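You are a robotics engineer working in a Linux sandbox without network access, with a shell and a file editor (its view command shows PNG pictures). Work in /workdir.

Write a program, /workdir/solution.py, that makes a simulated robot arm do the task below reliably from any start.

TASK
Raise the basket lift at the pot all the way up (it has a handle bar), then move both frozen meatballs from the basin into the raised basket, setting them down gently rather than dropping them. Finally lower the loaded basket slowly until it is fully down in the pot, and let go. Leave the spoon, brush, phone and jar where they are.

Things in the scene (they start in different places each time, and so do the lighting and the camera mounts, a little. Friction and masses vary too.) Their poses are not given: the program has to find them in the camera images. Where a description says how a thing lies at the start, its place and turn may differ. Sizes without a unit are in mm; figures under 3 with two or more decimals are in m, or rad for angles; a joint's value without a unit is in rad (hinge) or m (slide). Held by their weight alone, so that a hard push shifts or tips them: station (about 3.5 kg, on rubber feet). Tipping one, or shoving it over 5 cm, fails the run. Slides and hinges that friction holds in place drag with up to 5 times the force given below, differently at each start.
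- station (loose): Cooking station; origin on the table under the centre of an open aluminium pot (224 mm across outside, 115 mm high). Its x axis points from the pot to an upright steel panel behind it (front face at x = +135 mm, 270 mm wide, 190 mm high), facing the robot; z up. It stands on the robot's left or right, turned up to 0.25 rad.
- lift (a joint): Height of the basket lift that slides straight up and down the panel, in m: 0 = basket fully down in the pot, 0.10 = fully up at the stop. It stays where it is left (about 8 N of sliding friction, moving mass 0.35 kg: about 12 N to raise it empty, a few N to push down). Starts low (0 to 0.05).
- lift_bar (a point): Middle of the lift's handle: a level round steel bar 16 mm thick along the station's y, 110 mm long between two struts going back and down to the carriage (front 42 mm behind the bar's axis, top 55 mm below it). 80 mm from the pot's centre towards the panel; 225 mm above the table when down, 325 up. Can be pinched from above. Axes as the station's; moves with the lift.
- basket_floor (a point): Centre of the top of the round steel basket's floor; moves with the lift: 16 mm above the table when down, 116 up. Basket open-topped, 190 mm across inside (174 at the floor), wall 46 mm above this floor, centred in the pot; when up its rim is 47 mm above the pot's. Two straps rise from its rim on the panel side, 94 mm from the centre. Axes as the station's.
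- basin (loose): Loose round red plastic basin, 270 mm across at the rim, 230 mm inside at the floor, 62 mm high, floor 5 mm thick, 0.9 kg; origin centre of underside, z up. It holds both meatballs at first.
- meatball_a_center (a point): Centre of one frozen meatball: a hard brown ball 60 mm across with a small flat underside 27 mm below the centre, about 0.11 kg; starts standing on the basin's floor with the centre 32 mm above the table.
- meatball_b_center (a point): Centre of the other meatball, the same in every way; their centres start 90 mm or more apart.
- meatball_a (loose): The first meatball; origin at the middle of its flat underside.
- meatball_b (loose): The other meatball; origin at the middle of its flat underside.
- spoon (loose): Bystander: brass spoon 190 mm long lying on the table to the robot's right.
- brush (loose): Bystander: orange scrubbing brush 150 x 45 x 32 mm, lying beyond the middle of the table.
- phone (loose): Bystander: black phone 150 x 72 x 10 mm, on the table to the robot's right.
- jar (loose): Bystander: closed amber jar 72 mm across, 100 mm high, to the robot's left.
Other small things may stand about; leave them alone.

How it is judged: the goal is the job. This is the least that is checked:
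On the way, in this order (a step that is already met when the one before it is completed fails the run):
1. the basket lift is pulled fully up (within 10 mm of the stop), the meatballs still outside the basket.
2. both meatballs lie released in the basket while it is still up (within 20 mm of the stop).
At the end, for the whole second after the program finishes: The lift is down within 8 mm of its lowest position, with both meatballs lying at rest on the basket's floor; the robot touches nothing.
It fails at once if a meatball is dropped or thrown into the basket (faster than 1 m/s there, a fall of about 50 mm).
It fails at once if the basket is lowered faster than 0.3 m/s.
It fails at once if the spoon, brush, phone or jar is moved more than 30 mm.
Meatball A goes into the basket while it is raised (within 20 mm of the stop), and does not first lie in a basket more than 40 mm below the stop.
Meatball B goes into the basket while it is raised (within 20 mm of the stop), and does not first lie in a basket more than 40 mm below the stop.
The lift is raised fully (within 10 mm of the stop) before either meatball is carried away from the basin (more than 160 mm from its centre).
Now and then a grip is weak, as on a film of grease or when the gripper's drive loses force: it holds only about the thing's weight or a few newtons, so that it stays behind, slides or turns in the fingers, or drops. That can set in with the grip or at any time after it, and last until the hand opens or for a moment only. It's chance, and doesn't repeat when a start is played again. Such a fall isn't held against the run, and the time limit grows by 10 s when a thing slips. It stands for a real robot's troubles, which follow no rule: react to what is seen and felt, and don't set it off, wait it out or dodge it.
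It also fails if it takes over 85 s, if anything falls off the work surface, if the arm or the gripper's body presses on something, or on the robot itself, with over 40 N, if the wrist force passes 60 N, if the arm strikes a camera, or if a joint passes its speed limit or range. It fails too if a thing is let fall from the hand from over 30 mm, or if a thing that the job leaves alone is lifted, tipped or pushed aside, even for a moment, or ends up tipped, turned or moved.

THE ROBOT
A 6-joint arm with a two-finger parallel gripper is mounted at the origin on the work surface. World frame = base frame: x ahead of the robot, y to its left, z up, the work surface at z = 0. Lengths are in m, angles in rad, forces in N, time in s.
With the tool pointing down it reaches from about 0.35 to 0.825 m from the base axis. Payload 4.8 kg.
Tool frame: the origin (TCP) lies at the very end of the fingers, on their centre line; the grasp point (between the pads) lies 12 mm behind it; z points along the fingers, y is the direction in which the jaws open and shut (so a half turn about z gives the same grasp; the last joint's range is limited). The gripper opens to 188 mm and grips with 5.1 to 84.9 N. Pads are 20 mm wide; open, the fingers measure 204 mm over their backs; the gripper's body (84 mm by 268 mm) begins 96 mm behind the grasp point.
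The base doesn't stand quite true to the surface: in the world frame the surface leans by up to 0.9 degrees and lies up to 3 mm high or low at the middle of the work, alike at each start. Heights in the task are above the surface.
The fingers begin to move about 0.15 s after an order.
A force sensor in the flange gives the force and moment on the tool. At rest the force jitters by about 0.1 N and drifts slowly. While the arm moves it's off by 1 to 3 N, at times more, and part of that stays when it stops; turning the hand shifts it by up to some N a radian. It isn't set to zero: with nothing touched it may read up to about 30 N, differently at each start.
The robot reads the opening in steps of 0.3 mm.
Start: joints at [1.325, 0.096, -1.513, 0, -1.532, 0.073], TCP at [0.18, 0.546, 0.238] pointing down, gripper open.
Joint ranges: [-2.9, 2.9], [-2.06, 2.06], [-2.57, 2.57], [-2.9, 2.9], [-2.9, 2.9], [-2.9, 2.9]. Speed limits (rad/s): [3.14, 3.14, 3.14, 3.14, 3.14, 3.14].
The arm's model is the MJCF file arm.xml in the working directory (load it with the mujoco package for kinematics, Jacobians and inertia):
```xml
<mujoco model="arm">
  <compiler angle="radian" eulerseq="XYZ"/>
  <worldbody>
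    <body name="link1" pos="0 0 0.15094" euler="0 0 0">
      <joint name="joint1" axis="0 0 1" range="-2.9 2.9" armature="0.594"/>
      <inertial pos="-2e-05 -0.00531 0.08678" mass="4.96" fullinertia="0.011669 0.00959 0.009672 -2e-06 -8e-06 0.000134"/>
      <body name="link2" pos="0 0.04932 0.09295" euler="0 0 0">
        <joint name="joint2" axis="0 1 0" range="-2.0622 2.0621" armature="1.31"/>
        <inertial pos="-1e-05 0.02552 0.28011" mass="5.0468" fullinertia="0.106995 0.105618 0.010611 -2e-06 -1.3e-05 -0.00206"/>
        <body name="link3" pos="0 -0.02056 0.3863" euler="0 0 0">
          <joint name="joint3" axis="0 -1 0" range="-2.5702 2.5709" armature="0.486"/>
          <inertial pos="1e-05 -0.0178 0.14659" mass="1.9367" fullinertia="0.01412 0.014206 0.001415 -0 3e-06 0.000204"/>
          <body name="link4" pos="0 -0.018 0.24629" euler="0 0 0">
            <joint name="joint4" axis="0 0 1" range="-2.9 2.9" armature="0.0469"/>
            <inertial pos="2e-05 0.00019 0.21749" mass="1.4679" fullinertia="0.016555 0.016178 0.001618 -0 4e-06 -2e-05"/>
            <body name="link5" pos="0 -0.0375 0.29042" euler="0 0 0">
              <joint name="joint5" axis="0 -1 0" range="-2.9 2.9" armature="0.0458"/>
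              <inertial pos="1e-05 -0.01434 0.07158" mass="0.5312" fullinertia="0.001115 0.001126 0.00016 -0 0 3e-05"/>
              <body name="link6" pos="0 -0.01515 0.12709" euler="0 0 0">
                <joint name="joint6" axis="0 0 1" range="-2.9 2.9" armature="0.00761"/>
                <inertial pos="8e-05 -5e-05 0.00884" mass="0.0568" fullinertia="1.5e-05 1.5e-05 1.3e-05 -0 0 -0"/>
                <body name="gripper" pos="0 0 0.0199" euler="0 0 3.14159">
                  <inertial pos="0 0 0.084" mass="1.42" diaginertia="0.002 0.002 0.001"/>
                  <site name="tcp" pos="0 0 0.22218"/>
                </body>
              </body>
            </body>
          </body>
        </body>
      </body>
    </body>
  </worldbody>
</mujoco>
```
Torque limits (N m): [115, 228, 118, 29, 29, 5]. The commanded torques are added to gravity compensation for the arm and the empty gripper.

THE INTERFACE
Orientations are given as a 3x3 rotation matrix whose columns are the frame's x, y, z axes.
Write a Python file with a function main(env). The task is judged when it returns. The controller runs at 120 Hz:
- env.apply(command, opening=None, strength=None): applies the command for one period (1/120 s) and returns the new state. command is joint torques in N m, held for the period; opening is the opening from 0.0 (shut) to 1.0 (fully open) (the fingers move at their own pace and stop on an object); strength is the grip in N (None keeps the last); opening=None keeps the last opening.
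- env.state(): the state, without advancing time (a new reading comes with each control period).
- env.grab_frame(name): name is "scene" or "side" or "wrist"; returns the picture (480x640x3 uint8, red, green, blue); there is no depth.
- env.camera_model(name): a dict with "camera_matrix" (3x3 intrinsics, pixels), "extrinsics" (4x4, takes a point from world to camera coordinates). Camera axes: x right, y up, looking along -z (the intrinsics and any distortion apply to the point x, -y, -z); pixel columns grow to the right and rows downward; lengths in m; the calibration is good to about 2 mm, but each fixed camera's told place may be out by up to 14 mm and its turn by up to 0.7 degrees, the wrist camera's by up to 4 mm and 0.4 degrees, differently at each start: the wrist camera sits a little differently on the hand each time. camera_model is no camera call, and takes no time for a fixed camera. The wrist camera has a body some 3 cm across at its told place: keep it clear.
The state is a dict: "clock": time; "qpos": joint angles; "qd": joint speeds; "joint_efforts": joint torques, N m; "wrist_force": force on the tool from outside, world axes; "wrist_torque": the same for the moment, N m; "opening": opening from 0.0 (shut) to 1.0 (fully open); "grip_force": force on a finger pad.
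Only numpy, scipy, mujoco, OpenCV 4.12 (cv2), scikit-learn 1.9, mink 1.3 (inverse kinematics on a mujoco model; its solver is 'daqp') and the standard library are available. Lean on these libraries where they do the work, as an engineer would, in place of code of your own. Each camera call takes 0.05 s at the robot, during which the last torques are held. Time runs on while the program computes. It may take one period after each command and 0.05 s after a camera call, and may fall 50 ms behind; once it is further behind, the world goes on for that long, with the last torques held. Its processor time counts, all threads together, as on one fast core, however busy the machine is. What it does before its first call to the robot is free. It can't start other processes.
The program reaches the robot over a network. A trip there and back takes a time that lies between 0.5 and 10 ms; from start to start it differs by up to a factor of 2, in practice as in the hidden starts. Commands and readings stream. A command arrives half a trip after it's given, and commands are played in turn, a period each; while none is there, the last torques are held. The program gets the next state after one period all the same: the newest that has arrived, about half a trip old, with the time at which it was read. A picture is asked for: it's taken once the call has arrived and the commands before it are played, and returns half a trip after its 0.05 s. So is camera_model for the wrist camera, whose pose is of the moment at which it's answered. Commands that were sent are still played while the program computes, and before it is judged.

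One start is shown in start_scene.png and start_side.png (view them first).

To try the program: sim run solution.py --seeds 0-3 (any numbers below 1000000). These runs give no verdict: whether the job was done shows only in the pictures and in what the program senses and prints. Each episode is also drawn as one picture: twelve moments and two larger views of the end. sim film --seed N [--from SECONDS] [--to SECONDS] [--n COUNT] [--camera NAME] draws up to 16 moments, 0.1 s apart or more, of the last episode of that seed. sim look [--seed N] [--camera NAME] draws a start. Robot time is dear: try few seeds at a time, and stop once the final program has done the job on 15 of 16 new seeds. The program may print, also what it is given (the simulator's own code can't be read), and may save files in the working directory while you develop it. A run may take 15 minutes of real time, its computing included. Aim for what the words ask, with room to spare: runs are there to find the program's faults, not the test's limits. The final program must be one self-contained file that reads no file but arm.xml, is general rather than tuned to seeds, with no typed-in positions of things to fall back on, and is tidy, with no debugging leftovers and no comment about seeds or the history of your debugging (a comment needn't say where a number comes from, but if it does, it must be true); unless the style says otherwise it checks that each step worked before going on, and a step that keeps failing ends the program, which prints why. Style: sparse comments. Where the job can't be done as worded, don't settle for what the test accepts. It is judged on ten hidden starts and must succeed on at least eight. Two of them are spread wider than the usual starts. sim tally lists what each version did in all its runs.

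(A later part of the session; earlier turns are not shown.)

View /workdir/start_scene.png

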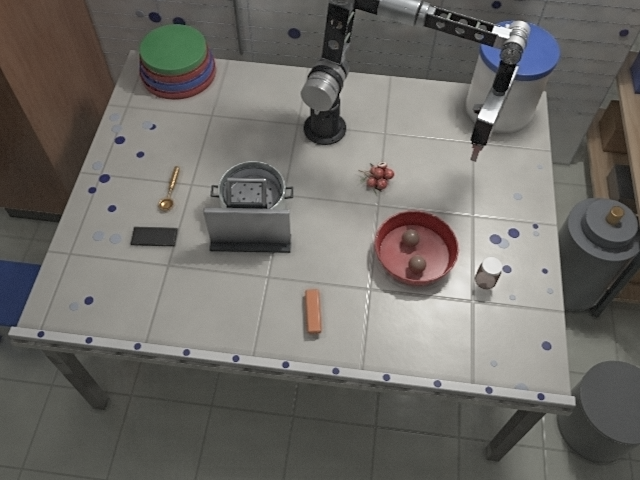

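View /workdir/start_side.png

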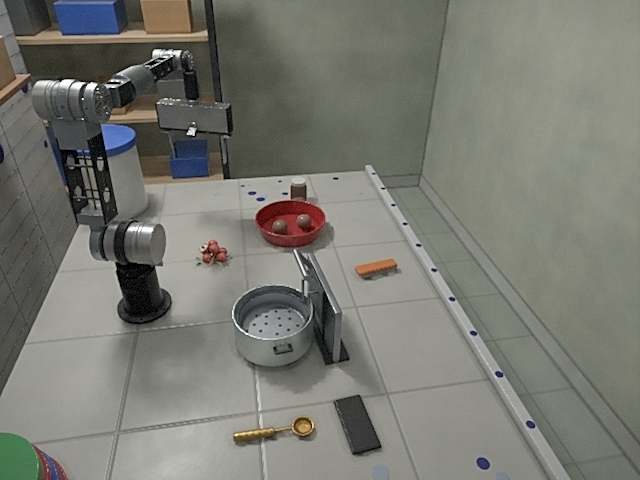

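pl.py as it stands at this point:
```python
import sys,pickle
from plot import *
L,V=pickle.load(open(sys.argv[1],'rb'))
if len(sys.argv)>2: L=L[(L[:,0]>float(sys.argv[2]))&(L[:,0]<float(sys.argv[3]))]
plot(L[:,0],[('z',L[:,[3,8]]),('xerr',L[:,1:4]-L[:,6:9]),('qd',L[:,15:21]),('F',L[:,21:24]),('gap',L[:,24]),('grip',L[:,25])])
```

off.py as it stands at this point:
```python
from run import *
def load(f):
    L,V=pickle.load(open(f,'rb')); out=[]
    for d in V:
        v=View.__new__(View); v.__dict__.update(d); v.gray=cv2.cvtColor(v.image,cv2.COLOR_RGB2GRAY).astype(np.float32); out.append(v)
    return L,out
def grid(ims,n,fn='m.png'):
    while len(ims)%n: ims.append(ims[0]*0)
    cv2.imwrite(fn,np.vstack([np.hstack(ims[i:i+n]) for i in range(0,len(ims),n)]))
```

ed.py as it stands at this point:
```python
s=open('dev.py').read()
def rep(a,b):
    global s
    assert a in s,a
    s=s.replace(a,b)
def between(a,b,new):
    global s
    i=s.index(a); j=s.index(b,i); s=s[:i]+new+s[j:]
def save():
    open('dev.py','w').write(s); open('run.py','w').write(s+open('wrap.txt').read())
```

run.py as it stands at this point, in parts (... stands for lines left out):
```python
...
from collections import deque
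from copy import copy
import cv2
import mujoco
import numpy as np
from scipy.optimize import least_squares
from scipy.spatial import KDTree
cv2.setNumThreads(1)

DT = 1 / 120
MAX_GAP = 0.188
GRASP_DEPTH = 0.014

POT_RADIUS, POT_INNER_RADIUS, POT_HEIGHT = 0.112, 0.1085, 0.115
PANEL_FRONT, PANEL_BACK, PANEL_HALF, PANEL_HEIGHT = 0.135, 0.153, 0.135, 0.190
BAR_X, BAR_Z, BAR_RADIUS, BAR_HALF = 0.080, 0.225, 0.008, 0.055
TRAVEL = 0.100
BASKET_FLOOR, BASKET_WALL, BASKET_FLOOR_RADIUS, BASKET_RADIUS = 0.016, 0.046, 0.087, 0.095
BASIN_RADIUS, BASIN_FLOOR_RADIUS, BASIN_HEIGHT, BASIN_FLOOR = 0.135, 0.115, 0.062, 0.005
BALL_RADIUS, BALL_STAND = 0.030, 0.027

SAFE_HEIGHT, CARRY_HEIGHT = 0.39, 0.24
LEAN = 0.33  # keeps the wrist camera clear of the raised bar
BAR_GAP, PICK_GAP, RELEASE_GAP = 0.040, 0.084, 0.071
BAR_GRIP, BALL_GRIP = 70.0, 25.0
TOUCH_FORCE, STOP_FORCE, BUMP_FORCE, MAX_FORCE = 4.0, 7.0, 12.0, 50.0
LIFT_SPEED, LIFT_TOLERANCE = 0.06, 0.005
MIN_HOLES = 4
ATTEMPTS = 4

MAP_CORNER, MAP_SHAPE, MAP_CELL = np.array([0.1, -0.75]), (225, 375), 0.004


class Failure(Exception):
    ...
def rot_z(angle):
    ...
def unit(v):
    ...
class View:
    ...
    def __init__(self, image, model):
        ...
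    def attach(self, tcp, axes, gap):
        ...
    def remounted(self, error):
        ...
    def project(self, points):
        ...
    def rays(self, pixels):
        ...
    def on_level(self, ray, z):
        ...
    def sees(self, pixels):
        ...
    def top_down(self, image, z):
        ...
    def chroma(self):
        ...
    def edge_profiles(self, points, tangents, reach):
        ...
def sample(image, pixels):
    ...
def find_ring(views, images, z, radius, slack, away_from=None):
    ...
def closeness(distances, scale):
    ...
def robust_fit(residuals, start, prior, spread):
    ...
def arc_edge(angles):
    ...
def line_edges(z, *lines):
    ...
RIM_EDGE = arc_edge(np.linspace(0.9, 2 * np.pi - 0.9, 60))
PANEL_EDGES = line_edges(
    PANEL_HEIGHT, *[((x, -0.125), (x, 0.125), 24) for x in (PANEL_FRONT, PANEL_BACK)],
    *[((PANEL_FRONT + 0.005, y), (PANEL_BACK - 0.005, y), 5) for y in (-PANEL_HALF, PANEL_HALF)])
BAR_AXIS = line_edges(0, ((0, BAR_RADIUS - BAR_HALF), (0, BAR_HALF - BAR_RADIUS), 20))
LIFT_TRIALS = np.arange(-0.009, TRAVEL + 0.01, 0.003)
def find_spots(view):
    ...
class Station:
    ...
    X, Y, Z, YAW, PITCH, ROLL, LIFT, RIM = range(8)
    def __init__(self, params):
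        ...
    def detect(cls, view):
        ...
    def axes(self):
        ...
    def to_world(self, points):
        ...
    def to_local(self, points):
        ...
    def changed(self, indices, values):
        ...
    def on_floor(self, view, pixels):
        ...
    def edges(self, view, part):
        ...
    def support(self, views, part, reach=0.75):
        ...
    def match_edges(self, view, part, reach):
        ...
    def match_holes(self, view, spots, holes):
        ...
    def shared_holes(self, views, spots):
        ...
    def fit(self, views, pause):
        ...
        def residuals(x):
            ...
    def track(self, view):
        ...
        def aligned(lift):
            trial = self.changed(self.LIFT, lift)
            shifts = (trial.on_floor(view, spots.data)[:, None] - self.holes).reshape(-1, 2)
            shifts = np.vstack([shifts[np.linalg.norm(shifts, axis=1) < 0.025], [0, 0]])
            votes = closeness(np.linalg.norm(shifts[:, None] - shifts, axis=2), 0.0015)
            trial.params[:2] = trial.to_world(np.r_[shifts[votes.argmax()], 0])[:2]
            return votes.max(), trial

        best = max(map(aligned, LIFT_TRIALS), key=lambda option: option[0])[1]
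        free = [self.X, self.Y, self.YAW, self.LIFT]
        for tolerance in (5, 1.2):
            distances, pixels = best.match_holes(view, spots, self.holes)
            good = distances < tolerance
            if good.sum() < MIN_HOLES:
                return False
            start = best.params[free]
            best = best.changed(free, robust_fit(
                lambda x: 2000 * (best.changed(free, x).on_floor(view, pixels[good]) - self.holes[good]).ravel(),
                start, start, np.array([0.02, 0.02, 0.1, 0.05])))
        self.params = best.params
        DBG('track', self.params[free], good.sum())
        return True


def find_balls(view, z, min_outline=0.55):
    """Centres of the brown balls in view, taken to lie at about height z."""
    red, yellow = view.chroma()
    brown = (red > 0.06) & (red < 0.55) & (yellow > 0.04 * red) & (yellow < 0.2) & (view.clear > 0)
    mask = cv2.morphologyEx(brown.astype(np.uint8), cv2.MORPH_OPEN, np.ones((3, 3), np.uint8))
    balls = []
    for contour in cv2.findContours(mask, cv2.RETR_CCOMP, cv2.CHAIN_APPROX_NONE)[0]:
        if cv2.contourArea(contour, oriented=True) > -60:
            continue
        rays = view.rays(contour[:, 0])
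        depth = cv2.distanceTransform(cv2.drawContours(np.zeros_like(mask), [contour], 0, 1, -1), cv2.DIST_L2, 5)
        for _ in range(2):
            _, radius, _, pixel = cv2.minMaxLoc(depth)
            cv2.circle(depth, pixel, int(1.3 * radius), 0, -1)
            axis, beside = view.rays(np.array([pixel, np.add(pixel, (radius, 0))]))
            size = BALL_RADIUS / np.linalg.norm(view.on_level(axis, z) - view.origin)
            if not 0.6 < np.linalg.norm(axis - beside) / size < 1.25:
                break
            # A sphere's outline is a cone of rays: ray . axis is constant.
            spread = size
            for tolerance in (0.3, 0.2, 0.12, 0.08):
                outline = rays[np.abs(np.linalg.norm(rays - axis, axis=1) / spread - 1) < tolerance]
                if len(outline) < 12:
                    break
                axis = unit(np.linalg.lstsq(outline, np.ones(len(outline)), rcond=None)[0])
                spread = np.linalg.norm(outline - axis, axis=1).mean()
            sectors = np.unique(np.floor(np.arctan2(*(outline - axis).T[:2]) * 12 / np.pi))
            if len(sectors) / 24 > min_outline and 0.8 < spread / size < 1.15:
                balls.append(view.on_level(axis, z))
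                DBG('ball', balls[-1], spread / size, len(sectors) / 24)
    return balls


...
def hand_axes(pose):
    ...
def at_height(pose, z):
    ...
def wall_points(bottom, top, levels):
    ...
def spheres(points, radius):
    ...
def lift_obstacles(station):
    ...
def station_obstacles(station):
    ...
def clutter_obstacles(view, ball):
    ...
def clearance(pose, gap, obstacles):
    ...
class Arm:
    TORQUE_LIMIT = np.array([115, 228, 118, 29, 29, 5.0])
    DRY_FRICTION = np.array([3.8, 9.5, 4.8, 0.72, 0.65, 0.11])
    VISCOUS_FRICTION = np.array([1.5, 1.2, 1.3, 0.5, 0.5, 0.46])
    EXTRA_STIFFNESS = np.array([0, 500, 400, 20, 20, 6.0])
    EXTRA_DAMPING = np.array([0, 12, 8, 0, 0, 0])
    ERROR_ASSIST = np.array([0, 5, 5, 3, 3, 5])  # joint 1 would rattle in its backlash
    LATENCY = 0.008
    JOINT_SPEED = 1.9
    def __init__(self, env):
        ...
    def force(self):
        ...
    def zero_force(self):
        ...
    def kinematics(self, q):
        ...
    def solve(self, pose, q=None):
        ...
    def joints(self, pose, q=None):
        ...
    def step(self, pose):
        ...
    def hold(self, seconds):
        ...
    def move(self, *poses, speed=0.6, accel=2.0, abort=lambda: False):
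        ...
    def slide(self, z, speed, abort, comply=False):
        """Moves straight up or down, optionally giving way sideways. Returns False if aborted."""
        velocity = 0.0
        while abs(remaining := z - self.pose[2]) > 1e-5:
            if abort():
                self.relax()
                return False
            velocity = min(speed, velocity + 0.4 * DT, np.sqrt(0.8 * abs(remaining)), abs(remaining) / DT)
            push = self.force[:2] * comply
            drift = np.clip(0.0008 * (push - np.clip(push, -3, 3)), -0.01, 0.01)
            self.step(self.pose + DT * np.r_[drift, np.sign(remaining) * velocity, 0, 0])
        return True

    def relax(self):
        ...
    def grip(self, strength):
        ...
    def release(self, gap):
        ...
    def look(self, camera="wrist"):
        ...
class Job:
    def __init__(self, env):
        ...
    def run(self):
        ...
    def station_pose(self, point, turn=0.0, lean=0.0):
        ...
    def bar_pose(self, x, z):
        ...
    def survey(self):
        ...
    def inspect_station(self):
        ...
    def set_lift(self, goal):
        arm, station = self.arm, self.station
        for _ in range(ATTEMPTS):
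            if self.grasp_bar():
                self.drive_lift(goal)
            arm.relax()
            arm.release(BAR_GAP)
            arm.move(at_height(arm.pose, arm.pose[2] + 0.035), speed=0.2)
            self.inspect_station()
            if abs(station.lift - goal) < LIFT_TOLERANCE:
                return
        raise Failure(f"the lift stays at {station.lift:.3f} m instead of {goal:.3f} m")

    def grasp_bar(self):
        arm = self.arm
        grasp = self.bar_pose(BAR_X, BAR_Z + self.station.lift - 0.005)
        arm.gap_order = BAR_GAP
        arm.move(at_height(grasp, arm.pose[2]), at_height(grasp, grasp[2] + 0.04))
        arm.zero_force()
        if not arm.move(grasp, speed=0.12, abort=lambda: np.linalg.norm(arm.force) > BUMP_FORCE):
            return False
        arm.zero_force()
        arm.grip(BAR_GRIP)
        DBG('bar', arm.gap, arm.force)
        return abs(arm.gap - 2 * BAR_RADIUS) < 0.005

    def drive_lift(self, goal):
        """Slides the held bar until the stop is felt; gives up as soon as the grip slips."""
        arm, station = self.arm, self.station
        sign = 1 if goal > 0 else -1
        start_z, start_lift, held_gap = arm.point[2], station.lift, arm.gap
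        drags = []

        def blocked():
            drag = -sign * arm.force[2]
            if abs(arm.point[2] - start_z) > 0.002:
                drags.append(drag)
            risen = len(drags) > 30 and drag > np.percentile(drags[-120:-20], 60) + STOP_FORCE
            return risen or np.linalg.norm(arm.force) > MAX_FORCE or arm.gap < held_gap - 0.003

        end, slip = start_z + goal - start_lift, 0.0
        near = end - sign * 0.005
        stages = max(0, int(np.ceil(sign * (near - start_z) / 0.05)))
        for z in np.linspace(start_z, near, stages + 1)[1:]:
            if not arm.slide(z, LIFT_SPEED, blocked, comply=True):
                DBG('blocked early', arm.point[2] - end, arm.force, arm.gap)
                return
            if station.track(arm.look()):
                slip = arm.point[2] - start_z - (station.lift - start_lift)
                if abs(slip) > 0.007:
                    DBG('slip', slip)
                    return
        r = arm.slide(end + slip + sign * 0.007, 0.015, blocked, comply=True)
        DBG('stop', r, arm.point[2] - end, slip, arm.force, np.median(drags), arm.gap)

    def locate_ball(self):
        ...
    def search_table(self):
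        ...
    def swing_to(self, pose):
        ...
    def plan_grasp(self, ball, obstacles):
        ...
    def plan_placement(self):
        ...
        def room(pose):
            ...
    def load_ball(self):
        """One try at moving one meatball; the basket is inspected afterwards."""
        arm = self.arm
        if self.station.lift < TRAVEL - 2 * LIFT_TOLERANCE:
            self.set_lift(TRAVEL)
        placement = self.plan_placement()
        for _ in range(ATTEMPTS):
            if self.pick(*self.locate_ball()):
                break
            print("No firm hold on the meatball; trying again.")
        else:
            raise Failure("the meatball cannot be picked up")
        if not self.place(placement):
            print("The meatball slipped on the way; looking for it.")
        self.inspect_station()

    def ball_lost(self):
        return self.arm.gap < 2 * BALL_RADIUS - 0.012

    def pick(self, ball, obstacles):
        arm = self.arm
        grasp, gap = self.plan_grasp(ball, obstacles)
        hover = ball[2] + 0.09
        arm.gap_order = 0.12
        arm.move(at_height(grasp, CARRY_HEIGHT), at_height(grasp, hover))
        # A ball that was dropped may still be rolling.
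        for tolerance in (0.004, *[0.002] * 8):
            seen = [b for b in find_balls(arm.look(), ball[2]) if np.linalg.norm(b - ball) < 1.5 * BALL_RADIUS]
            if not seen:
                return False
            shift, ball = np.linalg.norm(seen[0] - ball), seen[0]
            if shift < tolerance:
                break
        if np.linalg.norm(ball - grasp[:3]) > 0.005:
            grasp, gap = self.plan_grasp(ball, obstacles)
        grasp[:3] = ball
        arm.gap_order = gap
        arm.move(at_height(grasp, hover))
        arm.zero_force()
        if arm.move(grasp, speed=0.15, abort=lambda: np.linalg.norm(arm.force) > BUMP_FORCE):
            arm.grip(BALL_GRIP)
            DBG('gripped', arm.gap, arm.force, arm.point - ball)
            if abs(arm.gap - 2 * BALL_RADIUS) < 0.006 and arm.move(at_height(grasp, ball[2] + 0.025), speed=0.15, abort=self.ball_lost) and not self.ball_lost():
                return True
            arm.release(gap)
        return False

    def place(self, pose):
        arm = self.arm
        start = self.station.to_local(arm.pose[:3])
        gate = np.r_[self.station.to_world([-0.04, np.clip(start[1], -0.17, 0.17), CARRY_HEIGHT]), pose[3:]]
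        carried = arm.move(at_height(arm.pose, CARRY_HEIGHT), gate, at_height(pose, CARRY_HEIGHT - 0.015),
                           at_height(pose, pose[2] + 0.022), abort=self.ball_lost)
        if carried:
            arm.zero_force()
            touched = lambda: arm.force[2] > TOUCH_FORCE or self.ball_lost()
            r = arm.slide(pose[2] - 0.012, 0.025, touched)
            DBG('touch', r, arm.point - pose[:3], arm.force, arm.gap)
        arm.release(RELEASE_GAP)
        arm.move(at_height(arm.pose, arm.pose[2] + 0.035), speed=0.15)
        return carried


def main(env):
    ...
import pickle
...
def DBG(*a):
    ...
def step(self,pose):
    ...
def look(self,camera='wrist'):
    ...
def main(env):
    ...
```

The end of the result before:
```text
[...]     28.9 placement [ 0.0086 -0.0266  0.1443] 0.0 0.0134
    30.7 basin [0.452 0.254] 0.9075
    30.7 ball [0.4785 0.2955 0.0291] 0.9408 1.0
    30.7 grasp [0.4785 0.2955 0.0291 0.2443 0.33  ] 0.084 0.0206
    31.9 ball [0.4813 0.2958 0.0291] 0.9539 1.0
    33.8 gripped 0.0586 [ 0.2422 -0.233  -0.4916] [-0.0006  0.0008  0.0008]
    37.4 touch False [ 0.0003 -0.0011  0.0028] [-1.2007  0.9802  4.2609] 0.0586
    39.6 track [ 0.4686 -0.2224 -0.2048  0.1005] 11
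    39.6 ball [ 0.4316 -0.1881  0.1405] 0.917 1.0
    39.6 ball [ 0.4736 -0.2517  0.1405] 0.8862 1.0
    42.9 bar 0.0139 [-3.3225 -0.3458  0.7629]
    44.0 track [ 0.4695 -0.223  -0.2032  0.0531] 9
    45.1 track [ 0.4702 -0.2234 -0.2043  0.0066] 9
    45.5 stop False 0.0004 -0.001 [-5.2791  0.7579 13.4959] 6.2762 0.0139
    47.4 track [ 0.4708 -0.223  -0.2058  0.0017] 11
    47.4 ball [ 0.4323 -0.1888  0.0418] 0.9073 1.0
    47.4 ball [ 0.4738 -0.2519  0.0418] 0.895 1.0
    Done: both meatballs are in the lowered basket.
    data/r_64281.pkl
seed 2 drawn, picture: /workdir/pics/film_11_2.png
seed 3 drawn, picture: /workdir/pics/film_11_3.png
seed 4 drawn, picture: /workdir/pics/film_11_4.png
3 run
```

```bash
cd /workdir; python pl.py data/r_64281.pkl 16 23.5; sim film --seed 4 --from 17.8 --to 22.3 --n 16 --camera side
```

View /workdir/p.png

```text
picture: /workdir/pics/part_0_4.png
```

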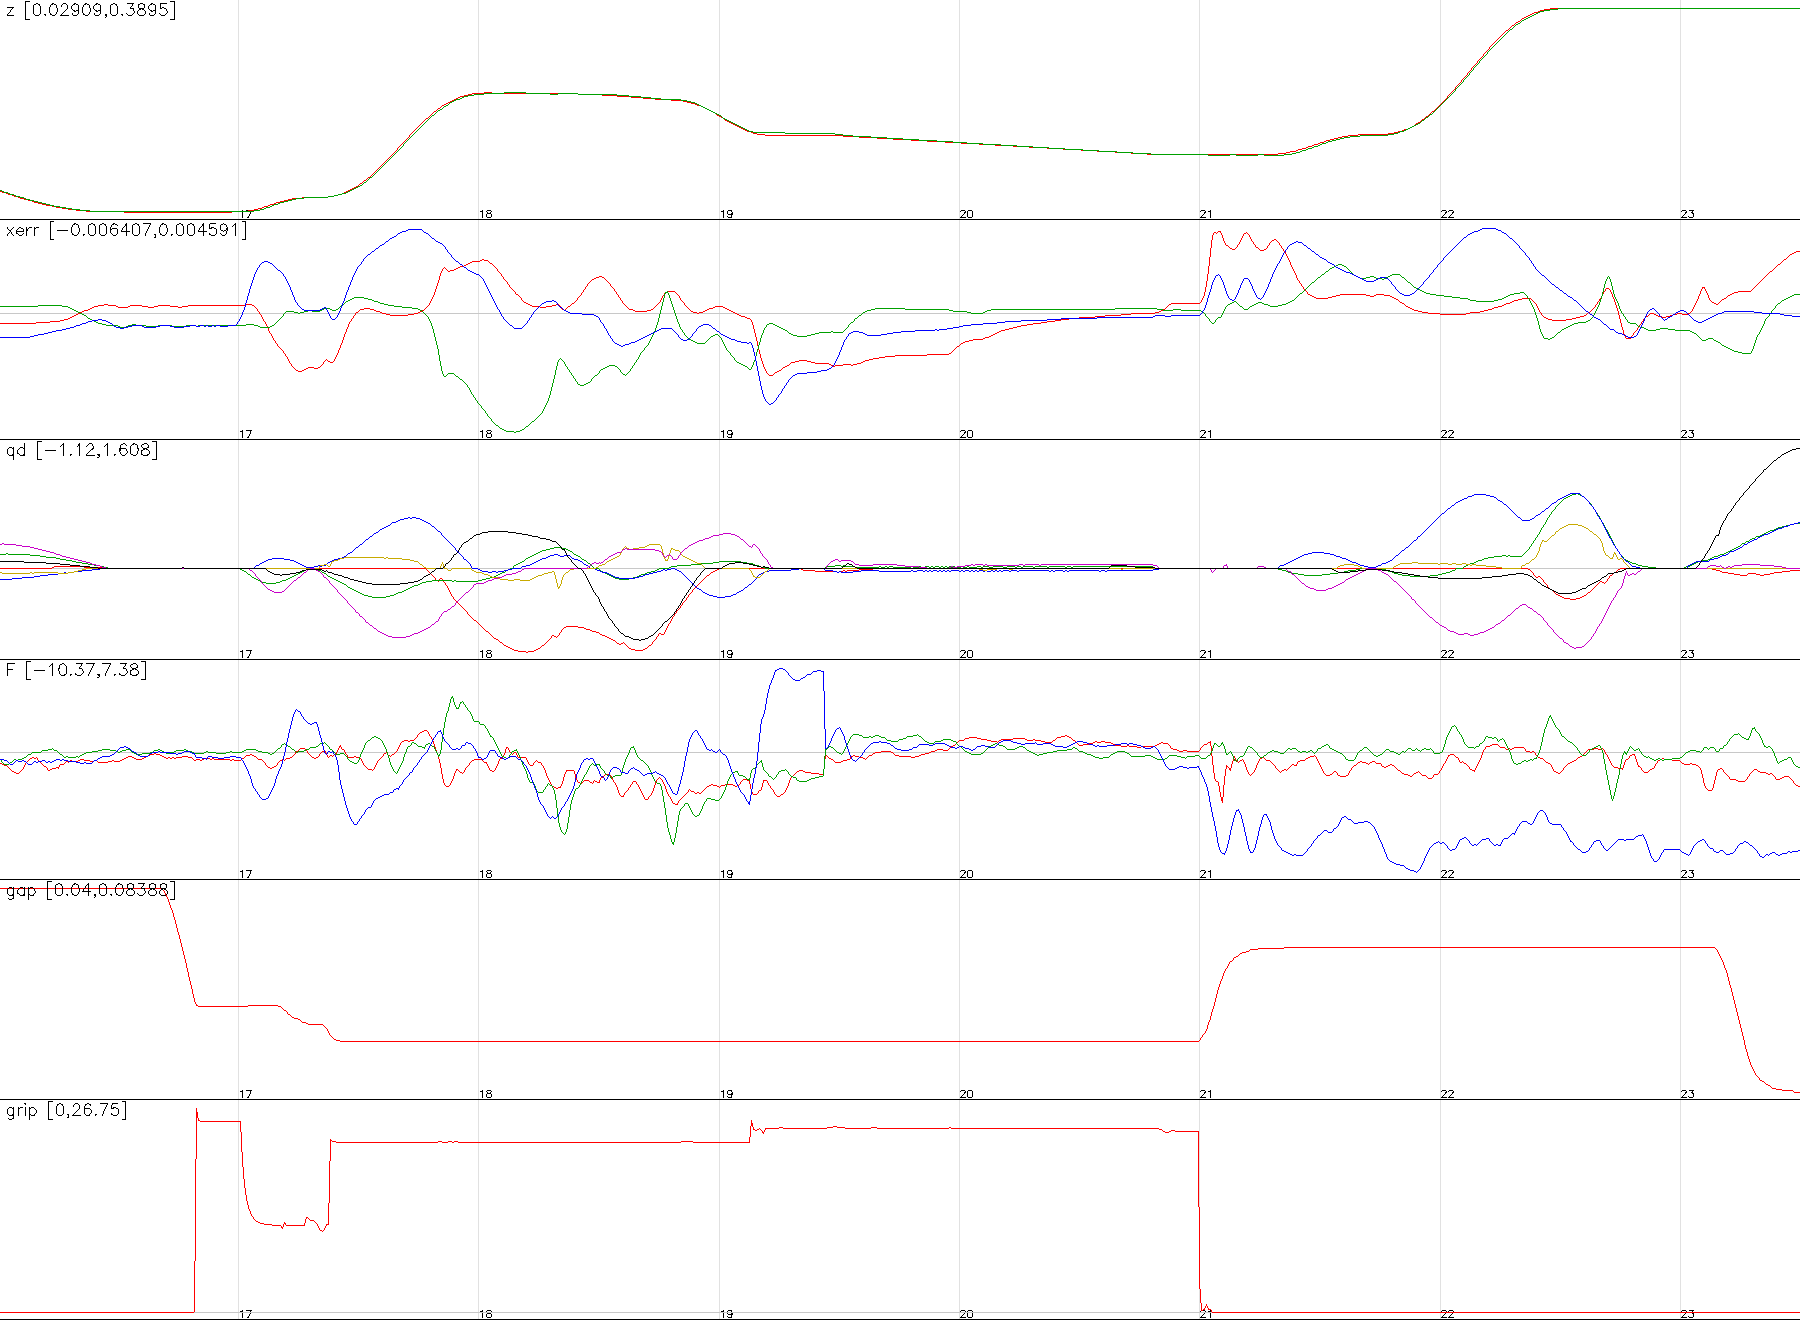

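```bash
cd /workdir; cat > t6.py <<'E'
from off import *
import run,glob
D=[load(f)[1] for f in sorted(glob.glob('data/r_*'))]
for fr,bk,hf in ((.135,.153,.135),(.135,.155,.135),(.136,.155,.135),(.137,.155,.135),(.136,.154,.134)):
    print(fr,bk,hf)
    run.PANEL_EDGES=line_edges(PANEL_HEIGHT,*[((x,-0.125),(x,0.125),24) for x in (fr,bk)],*[((.14,y),(.149,y),5) for y in (-hf,hf)])
    for V in D:
        s=Station.detect(V[2]); s.fit(V[2:5],lambda:0)
E
python t6.py
```

```text
0.135 0.153 0.135
0.0 fit [ 0.4961 -0.3005 -0.0003 -0.2049  0.0207 -0.0058  0.0332  0.1079] [ 0.0017 -0.0039  0.0002  0.0037 -0.0048  0.0013] 16 18 [0.9791 0.9116 0.6466]
0.0 fit [ 0.5528  0.1969 -0.0031  0.0378  0.0338  0.0018  0.0365  0.1088] [ 0.0019 -0.0004 -0.0002  0.0026  0.0004  0.0002] 17 18 [0.9756 0.9662 0.629 ]
0.0 fit [ 0.4696 -0.2228 -0.003  -0.2044  0.0252 -0.0021  0.0488  0.1082] [ 0.0001  0.0003 -0.0003  0.0004 -0.0019 -0.0012] 18 18 [0.9798 0.8537 0.5843]
0.0 fit [ 0.5766  0.2146 -0.0033  0.2143  0.0118 -0.0025  0.0214  0.1083] [ 0.0031  0.0034 -0.0002  0.0014 -0.0016 -0.0038] 17 18 [0.9793 0.9158 0.7217]
0.135 0.155 0.135
0.0 fit [ 0.4959 -0.3002 -0.0034 -0.2076  0.0202 -0.0042  0.0346  0.1084] [ 0.0021 -0.0041  0.0004  0.004  -0.0048  0.0014] 16 18 [0.9794 0.824  0.7498]
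0.0 fit [ 0.5545  0.197  -0.0047  0.0368  0.0106  0.0012  0.0358  0.109 ] [ 0.0022  0.0004 -0.0001  0.0011 -0.      0.0002] 17 18 [0.9766 0.8079 0.741 ]
0.0 fit [ 0.4707 -0.2232 -0.0052 -0.206   0.0095 -0.0038  0.0489  0.1086] [ 0.0004 -0.0006 -0.0001  0.0021 -0.0019 -0.0011] 18 18 [0.9798 0.7908 0.7783]
0.0 fit [ 0.5765  0.2146 -0.004   0.2193  0.012  -0.0018  0.0221  0.1085] [ 0.0034  0.0032 -0.0002  0.0017 -0.0011 -0.0038] 17 18 [0.9796 0.8933 0.7271]
0.136 0.155 0.135
0.0 fit [ 0.4962 -0.3001 -0.0031 -0.2068  0.0166 -0.0014  0.0352  0.1084] [ 0.0025 -0.0034  0.0003  0.0029 -0.0039  0.0013] 16 18 [0.9796 0.8795 0.6667]
0.0 fit [ 0.5547  0.197  -0.0044  0.0376  0.0106  0.0026  0.0355  0.109 ] [ 0.0019  0.0007 -0.0001  0.0007 -0.0005  0.0002] 17 18 [0.9764 0.8632 0.7389]
0.0 fit [ 0.4707 -0.2231 -0.0053 -0.2073  0.0093 -0.0034  0.049   0.1086] [ 0.0004 -0.0006 -0.      0.0023 -0.0019 -0.0011] 18 18 [0.9798 0.8332 0.7741]
0.0 fit [ 0.5764  0.2145 -0.0046  0.2207  0.0119 -0.0013  0.023   0.1086] [ 0.0034  0.0032 -0.0002  0.0017 -0.0012 -0.0038] 17 18 [0.9797 0.8977 0.725 ]
0.137 0.155 0.135
0.0 fit [ 0.497  -0.3004 -0.0018 -0.2069  0.0062 -0.0027  0.0361  0.1083] [ 0.0038 -0.0016 -0.     -0.0004 -0.0008  0.0013] 16 18 [0.9796 0.9375 0.7646]
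0.0 fit [ 0.5547  0.1971 -0.0042  0.0397  0.0098  0.0031  0.0357  0.109 ] [ 0.0021  0.0005 -0.0002  0.001   0.      0.0002] 17 18 [0.9766 0.9598 0.7416]
0.0 fit [ 0.4707 -0.223  -0.0056 -0.2052  0.0092 -0.0019  0.0492  0.1086] [ 0.0002 -0.0005 -0.0001  0.002  -0.0023 -0.0012] 18 18 [0.9797 0.8521 0.7753]
0.0 fit [ 0.5764  0.2146 -0.0053  0.2222  0.0114  0.0013  0.024   0.1088] [ 0.0034  0.0035 -0.0002  0.0012 -0.0013 -0.0037] 17 18 [0.9795 0.9295 0.7296]
0.136 0.154 0.134
0.0 fit [ 0.4969 -0.3003  0.0001 -0.2073  0.0085 -0.0017  0.0342  0.1079] [ 0.0027 -0.0023 -0.0001  0.0008 -0.0026  0.0013] 16 18 [0.9797 0.928  0.6793]
0.0 fit [ 0.555   0.1971 -0.0022  0.0396  0.0088  0.0034  0.0341  0.1085] [ 0.0012  0.0006 -0.0002  0.0009 -0.0013  0.0001] 17 18 [0.9764 0.9409 0.7332]
0.0 fit [ 0.471  -0.2231 -0.0034 -0.206   0.0076 -0.0008  0.0479  0.1081] [-0.0001 -0.0004 -0.0003  0.0017 -0.0025 -0.0012] 18 18 [0.9799 0.8517 0.7742]
0.0 fit [ 0.5765  0.2145 -0.0035  0.219   0.0103 -0.0015  0.0226  0.1083] [ 0.0028  0.0031 -0.0002  0.0018 -0.0018 -0.0037] 17 18 [0.9797 0.892  0.7255]
```

```bash
cd /workdir; python - <<'E'
from ed import *
rep("0.135, 0.153, 0.135, 0.190","0.1365, 0.154, 0.134, 0.190  # the top face as it looks")
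between("def find_balls","# ------",'''def ball_cones(view, z, min_outline):
    """Direction and angular radius of each brown ball in view that could lie at height z."""
    red, yellow = view.chroma()
    brown = (red > 0.06) & (red < 0.55) & (yellow > 0.04 * red) & (yellow < 0.2)
    mask = cv2.morphologyEx(brown * view.clear, cv2.MORPH_OPEN, np.ones((3, 3), np.uint8))
    unhidden = cv2.erode(view.clear, None)
    for contour in cv2.findContours(mask, cv2.RETR_LIST, cv2.CHAIN_APPROX_NONE)[0]:
        if -cv2.contourArea(contour, oriented=True) < 60:
            continue
        pixels = contour[:, 0]
        rays = view.rays(pixels[unhidden[pixels[:, 1], pixels[:, 0]] > 0])
        depth = cv2.distanceTransform(cv2.drawContours(np.zeros_like(mask), [contour], 0, 1, -1), cv2.DIST_L2, 5)
        for _ in range(2):  # touching balls share a contour
            _, radius, _, pixel = cv2.minMaxLoc(depth)
            cv2.circle(depth, pixel, int(1.3 * radius), 0, -1)
            axis, beside = view.rays(np.array([pixel, np.add(pixel, (radius, 0))]))
            expected = BALL_RADIUS / np.linalg.norm(view.on_level(axis, z) - view.origin)
            if not 0.5 < np.linalg.norm(axis - beside) / expected < 1.25:
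                break
            spread = expected
            for tolerance in (0.3, 0.2, 0.12, 0.08):
                outline = rays[np.abs(np.linalg.norm(rays - axis, axis=1) / spread - 1) < tolerance]
                if len(outline) < 12:
                    break
                axis = unit(np.linalg.lstsq(outline, np.ones(len(outline)), rcond=None)[0])
                spread = np.linalg.norm(outline - axis, axis=1).mean()
            sectors = np.unique(np.floor(np.arctan2(*(outline - axis).T[:2]) * 12 / np.pi))
            if len(sectors) / 24 > min_outline and 0.78 < spread / expected < 1.15:
                DBG('ball', view.on_level(axis, z), spread / expected, len(sectors) / 24)
                yield axis, spread


def find_balls(view, z, min_outline=0.55):
    balls = []
    for axis, _ in ball_cones(view, z, min_outline):
        ball = view.on_level(axis, z)
        if all(np.linalg.norm(ball - other) > BALL_RADIUS for other in balls):
            balls.append(ball)
    return balls


''')
rep('''            if self.grasp_bar():
                self.drive_lift(goal)
''','''            stop_felt = self.grasp_bar() and self.drive_lift(goal)
''')
rep('''            if abs(station.lift - goal) < LIFT_TOLERANCE:
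                return
''','''            if abs(np.clip(station.lift, 0, TRAVEL) - goal) < LIFT_TOLERANCE * (1 if stop_felt else 0.5):
                return
            print(f"The lift is at {station.lift:.3f} m, short of its stop.")
''')
rep("0.06, 0.005\n","0.06, 0.006\n")
rep('''arm.force, arm.gap)
                return
''','''arm.force, arm.gap)
                return False
''')
rep('''slip)
                    return
''','''slip)
                    return False
''')
rep('''        r = arm.slide(end + slip + sign * 0.007, 0.015, blocked, comply=True)
''','''        r = arm.slide(end + slip + sign * 0.007, 0.015, blocked, comply=True)
''')
rep("np.median(drags), arm.gap)\n","np.median(drags), arm.gap)\n        return not r and arm.gap > held_gap - 0.003\n")
rep("< TRAVEL - 2 * LIFT_TOLERANCE","< TRAVEL - 0.008")
rep("2 * BALL_RADIUS - 0.012","1.2 * BALL_RADIUS")
rep("0.39, 0.24","0.39, 0.25")
rep("= 4.0, 7.0, 12.0","= 2.5, 6.0, 12.0")
between("        if arm.move(grasp, speed=0.15","\n\ndef main",'''        if not arm.move(grasp, speed=0.15, abort=self.bumped):
            return False
        arm.grip(BALL_GRIP)
        held_gap = arm.gap
        DBG('gripped', arm.gap, arm.force, arm.point - ball)

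        def sliding():
            return arm.gap < held_gap - 0.001

        if abs(held_gap - 2 * BALL_RADIUS) < 0.006:
            arm.move(at_height(grasp, ball[2] + 0.025), speed=0.12, abort=sliding)
            if not sliding():
                return True
            arm.move(at_height(grasp, arm.pose[2] - 0.005), speed=0.05, abort=self.bumped)
        arm.release(gap)
        return False

    def held_offset(self):
        """Where the meatball sits relative to the grasp point; it may have slid in the fingers."""
        arm = self.arm
        view = arm.look()
        for axis, spread in ball_cones(view, arm.pose[2] - 0.01, min_outline=0.3):
            offset = view.origin + axis * BALL_OUTLINE_RADIUS / spread - arm.point
            DBG('held', offset, spread * np.linalg.norm(arm.point - view.origin))
            if np.linalg.norm(offset) < 1.5 * BALL_RADIUS:
                return offset
        # Unseen: a narrowed gap means that it hangs from the fingertips.
        beyond_tips = np.sqrt(max(0, BALL_RADIUS ** 2 - (arm.gap / 2 + 0.0015) ** 2))
        return np.array([0, 0, -GRASP_DEPTH - beyond_tips if beyond_tips else 0])

    def place(self, pose):
        arm = self.arm
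        start = self.station.to_local(arm.pose[:3])
        gate = np.r_[self.station.to_world([-0.04, np.clip(start[1], -0.17, 0.17), CARRY_HEIGHT]), pose[3:]]
        if arm.move(at_height(arm.pose, CARRY_HEIGHT), gate, at_height(pose, CARRY_HEIGHT - 0.01),
                    at_height(pose, pose[2] + 0.05), abort=self.ball_lost):
            pose = pose - np.r_[self.held_offset(), 0, 0]
            arm.zero_force()
            if arm.move(at_height(pose, pose[2] + 0.014), speed=0.08,
                        abort=lambda: arm.force[2] > 2 * TOUCH_FORCE or self.ball_lost()):
                r = arm.slide(pose[2] - 0.008, 0.02, lambda: arm.force[2] > TOUCH_FORCE or self.ball_lost())
                DBG('touch', r, arm.point - pose[:3], arm.force, arm.gap)
        held = not self.ball_lost()
        arm.release(RELEASE_GAP)
        arm.move(at_height(arm.pose, arm.pose[2] + 0.035), speed=0.15)
        return held
''')
rep("abort=lambda: np.linalg.norm(arm.force) > BUMP_FORCE","abort=self.bumped")
rep("    def grasp_bar","    def bumped(self):\n        return np.linalg.norm(self.arm.force) > BUMP_FORCE\n\n    def grasp_bar")
between("            if arm.move(at_height(pose, pose[2] + 0.014)","        held = not",'''            self.set_down(pose)
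''')
rep("            pose = pose - np.r_[self.held_offset(), 0, 0]\n            arm.zero_force()\n            self.set_down(pose)\n","            self.set_down(pose - np.r_[self.held_offset(), 0, 0])\n")
rep("    def place(self",'''    def set_down(self, pose):
        """Lowers until the floor is felt; the touch must be light, as a few newtons move the lift."""
        arm = self.arm
        arm.move(at_height(pose, arm.pose[2]), speed=0.08)
        arm.zero_force()

        def stopped():
            return arm.force[2] > TOUCH_FORCE or self.ball_lost()

        # An early touch counts only if it is still felt at rest.
        while not arm.slide(pose[2] + 0.010, 0.05, stopped):
            arm.hold(0.15)
            DBG('early touch', arm.point - pose[:3], arm.force, arm.gap)
            if arm.force[2] > 0.6 * TOUCH_FORCE or self.ball_lost():
                return
        arm.hold(0.1)
        r = arm.slide(pose[2] - 0.008, 0.02, stopped)
        DBG('touch', r, arm.point - pose[:3], arm.force, arm.gap)

    def place(self''')
rep("BALL_RADIUS, BALL_STAND = 0.030, 0.027\n","BALL_RADIUS, BALL_STAND = 0.030, 0.027\nBALL_OUTLINE_RADIUS = 0.029  # a ball's colour outline falls a little inside it\n")
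save()
E
sim run run.py --seeds 4-6 | grep -v ' ball '
```

```text
seed 4: ran (44.58 s, 0.23 s of it while the program computed)
  peaks (forces smoothed over 0.04 s; joint_speed as a share of its limit): {'wrist_N': 24.51, 'joint_speed': 0.62}
  printed:
    0.6 coarse [ 0.456 -0.23 ] 0.662 [0.436 0.25 ] 0.6125
    6.6 fit [ 0.4709 -0.223  -0.0035 -0.2044  0.0078  0.      0.0477  0.1082] [-0.0002 -0.0003 -0.0003  0.0015 -0.0027 -0.0011] 18 18 [0.9798 0.8496 0.7748]
    8.8 bar 0.0142 [-0.0294 -0.236  -0.8285]
    9.8 track [ 0.4707 -0.2228 -0.205   0.0949] 18
    10.4 stop False 0.0016 0.0007 [  0.8924  -0.7466 -22.5373] 16.1068 0.0142
    12.1 track [ 0.471  -0.2228 -0.2044  0.1014] 18
    12.1 placement [-0.0403 -0.0242  0.1444] 0.5 0.0125
    13.7 basin [0.452 0.254] 0.9088
    13.7 grasp [0.4183 0.2175 0.0285 0.0956 0.33  ] 0.084 0.0205
    16.9 gripped 0.0583 [-0.3838 -0.2223 -0.3745] [-0.0001  0.0001  0.0006]
    19.6 held [-0.0001  0.0001 -0.0049] 0.0283
    21.5 touch False [-0.     -0.0004 -0.0032] [-0.0431  0.1793  2.5644] 0.0583
    23.6 track [ 0.4707 -0.2228 -0.2048  0.1017] 15
    23.6 placement [0.0141 0.0242 0.1447] 0.0 0.0109
    25.4 basin [0.452 0.254] 0.9085
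    25.4 grasp [0.4785 0.2957 0.0285 0.2452 0.33  ] 0.084 0.0204
    28.5 gripped 0.0586 [-0.1132 -0.8153 -0.4131] [-0.0004  0.0006  0.0007]
    31.2 held [ 0.0003 -0.     -0.0049] 0.0283
    33.1 touch False [ 0.0003 -0.0004 -0.0029] [-0.6716  0.3375  2.5153] 0.0586
    35.1 track [ 0.4707 -0.2228 -0.2042  0.1003] 10
    38.4 bar 0.0142 [ 0.1903  0.0821 -0.2167]
    39.5 track [ 0.4706 -0.223  -0.205   0.0527] 8
    40.6 track [ 0.4705 -0.2234 -0.2045  0.0068] 8
    41.1 stop False 0.0002 -0.0004 [-0.254   1.1156 13.2415] 6.8249 0.0142
    43.0 track [ 0.4708 -0.2234 -0.2036  0.0014] 13
    Done: both meatballs are in the lowered basket.
    data/r_64281.pkl
seed 5: ran (44.33 s, 0.23 s of it while the program computed)
  peaks (forces smoothed over 0.04 s; joint_speed as a share of its limit): {'wrist_N': 24.74, 'joint_speed': 0.62}
  printed:
    0.6 coarse [0.404 0.162] 0.6371 [ 0.58  -0.206] 0.7735
    5.2 fit [ 0.4112  0.166  -0.0033 -0.1081  0.008  -0.0015  0.0255  0.1083] [-0.0019 -0.001  -0.0004 -0.0002 -0.0005  0.0012] 18 18 [0.981  0.9506 0.7963]
    7.4 bar 0.0147 [-0.1019  0.2519  0.3688]
    8.2 track [ 0.4112  0.1667 -0.1096  0.0586] 14
    9.1 track [ 0.4112  0.1669 -0.1084  0.0958] 15
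    9.6 stop False 0.0011 -0.0004 [  0.6572  -0.6247 -22.2077] 16.1719 0.0147
    11.3 track [ 0.4113  0.1666 -0.108   0.1013] 18
    11.3 placement [-0.0403  0.0242  0.1443] -0.5 0.0126
    12.9 basin [ 0.584 -0.198] 0.9234
    12.9 grasp [ 0.528  -0.2185  0.0287  0.042   0.33  ] 0.084 0.0216
    16.0 gripped 0.0583 [-1.015   0.1956 -0.4037] [0.0002 0.0003 0.0008]
    19.2 held [-0.0008  0.0003 -0.0047] 0.0284
    21.2 touch False [ 0.0002  0.0001 -0.0062] [-0.3703  0.1705  3.0348] 0.0583
    23.3 track [ 0.4109  0.1663 -0.1079  0.1009] 14
    23.3 placement [ 0.0135 -0.0245  0.1439] 0.0 0.0115
    25.1 basin [ 0.584 -0.198] 0.9241
    25.1 grasp [ 0.6374 -0.1791  0.0287  0.0421  0.33  ] 0.084 0.0228
    28.1 gripped 0.0586 [-0.3287 -0.2629  1.4888] [0.0001 0.0002 0.001 ]
    30.8 held [-0.0001  0.0012 -0.0021] 0.0287
    32.7 touch False [ 0.0003  0.0005 -0.0018] [-1.0363  0.1528  2.5198] 0.0586
    34.8 track [ 0.4111  0.1663 -0.1076  0.1003] 10
    38.2 bar 0.0144 [ 0.1404  0.3411 -0.4681]
    39.3 track [ 0.411   0.1665 -0.1083  0.0529] 7
    40.4 track [ 0.4113  0.1666 -0.1097  0.0074] 5
    40.8 stop False 0.0002 -0.0014 [-3.2378 -0.9549 13.9168] 7.2044 0.0144
    42.7 track [ 0.4112  0.1661 -0.1079  0.0015] 9
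    Done: both meatballs are in the lowered basket.
    data/r_64616.pkl
seed 6: ran (48.48 s, 0.23 s of it while the program computed)
  peaks (forces smoothed over 0.04 s; joint_speed as a share of its limit): {'wrist_N': 24.59, 'joint_speed': 0.63}
  printed:
    0.6 coarse [ 0.616 -0.142] 0.6043 [0.52  0.326] 0.6728
    6.4 fit [ 0.6005 -0.1499  0.0006 -0.0629  0.0083 -0.0021  0.0125  0.1082] [ 0.0005 -0.0015 -0.      0.0019 -0.0031 -0.0002] 17 18 [0.95   0.9496 0.7432]
    8.7 bar 0.0147 [ 0.3419  0.5689 -0.1871]
    9.6 track [ 0.6004 -0.1497 -0.0631  0.0533] 18
    10.6 track [ 0.6003 -0.1494 -0.0634  0.0943] 18
    11.2 stop False 0.0024 0.001 [  3.5664  -2.74   -22.466 ] 16.4307 0.0147
    12.9 track [ 0.6005 -0.1494 -0.0632  0.1019] 18
    12.9 placement [-0.0403  0.0242  0.1449] -0.5 0.0126
    14.6 basin [0.504 0.326] 0.9276
    14.6 grasp [ 0.4872  0.283   0.0326 -0.8132  0.33  ] 0.084 0.0203
    18.6 gripped 0.0583 [-0.1798 -0.0243 -0.7608] [-0.0001  0.0003  0.0007]
    21.1 held [-0.0004  0.0001 -0.0045] 0.0284
    21.5 early touch [-0.0002  0.0009  0.0448] [0.1636 0.0782 1.0081] 0.0583
    21.8 early touch [-0.0001  0.0007  0.045 ] [-0.3089 -0.2922  1.4648] 0.0583
    22.0 early touch [-0.0004  0.0005  0.0448] [0.3302 0.3815 0.4574] 0.0583
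    23.7 touch False [ 0.0004 -0.0001 -0.004 ] [-0.3019 -0.331   2.5413] 0.0583
    25.8 track [ 0.6002 -0.1496 -0.0637  0.102 ] 14
    25.8 placement [ 0.014  -0.0242  0.145 ] 0.0 0.011
    27.5 basin [0.504 0.326] 0.9288
    27.5 grasp [ 0.4713  0.3785  0.0326 -0.8137  0.33  ] 0.084 0.0224
    31.6 gripped 0.0583 [-0.3393  0.194   0.3876] [-0.0006  0.0007  0.001 ]
    34.8 held [ 0.0003 -0.0001 -0.0043] 0.0284
    35.2 early touch [0.     0.0002 0.045 ] [0.676  0.1584 1.4519] 0.0583
    35.5 early touch [-0.0005  0.0002  0.0443] [ 0.8319 -0.2864  0.9697] 0.0583
    37.1 touch False [ 0.0004 -0.0008 -0.003 ] [-0.9029 -0.6822  2.7894] 0.0583
    39.2 track [ 0.6001 -0.1497 -0.0627  0.1015] 11
    42.4 bar 0.0147 [0.3053 0.1741 0.9075]
    43.5 track [ 0.6003 -0.1496 -0.0624  0.0526] 12
    44.6 track [ 0.6003 -0.1498 -0.0626  0.0047] 12
    45.0 stop False 0.0013 0.0004 [ 0.678  -1.2874 13.0748] 6.916 0.0147
    46.9 track [ 0.6007 -0.1499 -0.0633  0.002 ] 10
    Done: both meatballs are in the lowered basket.
    data/r_24903.pkl
seed 4 drawn, picture: /workdir/pics/film_14_4.png
seed 5 drawn, picture: /workdir/pics/film_14_5.png
seed 6 drawn, picture: /workdir/pics/film_14_6.png
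3 run
```

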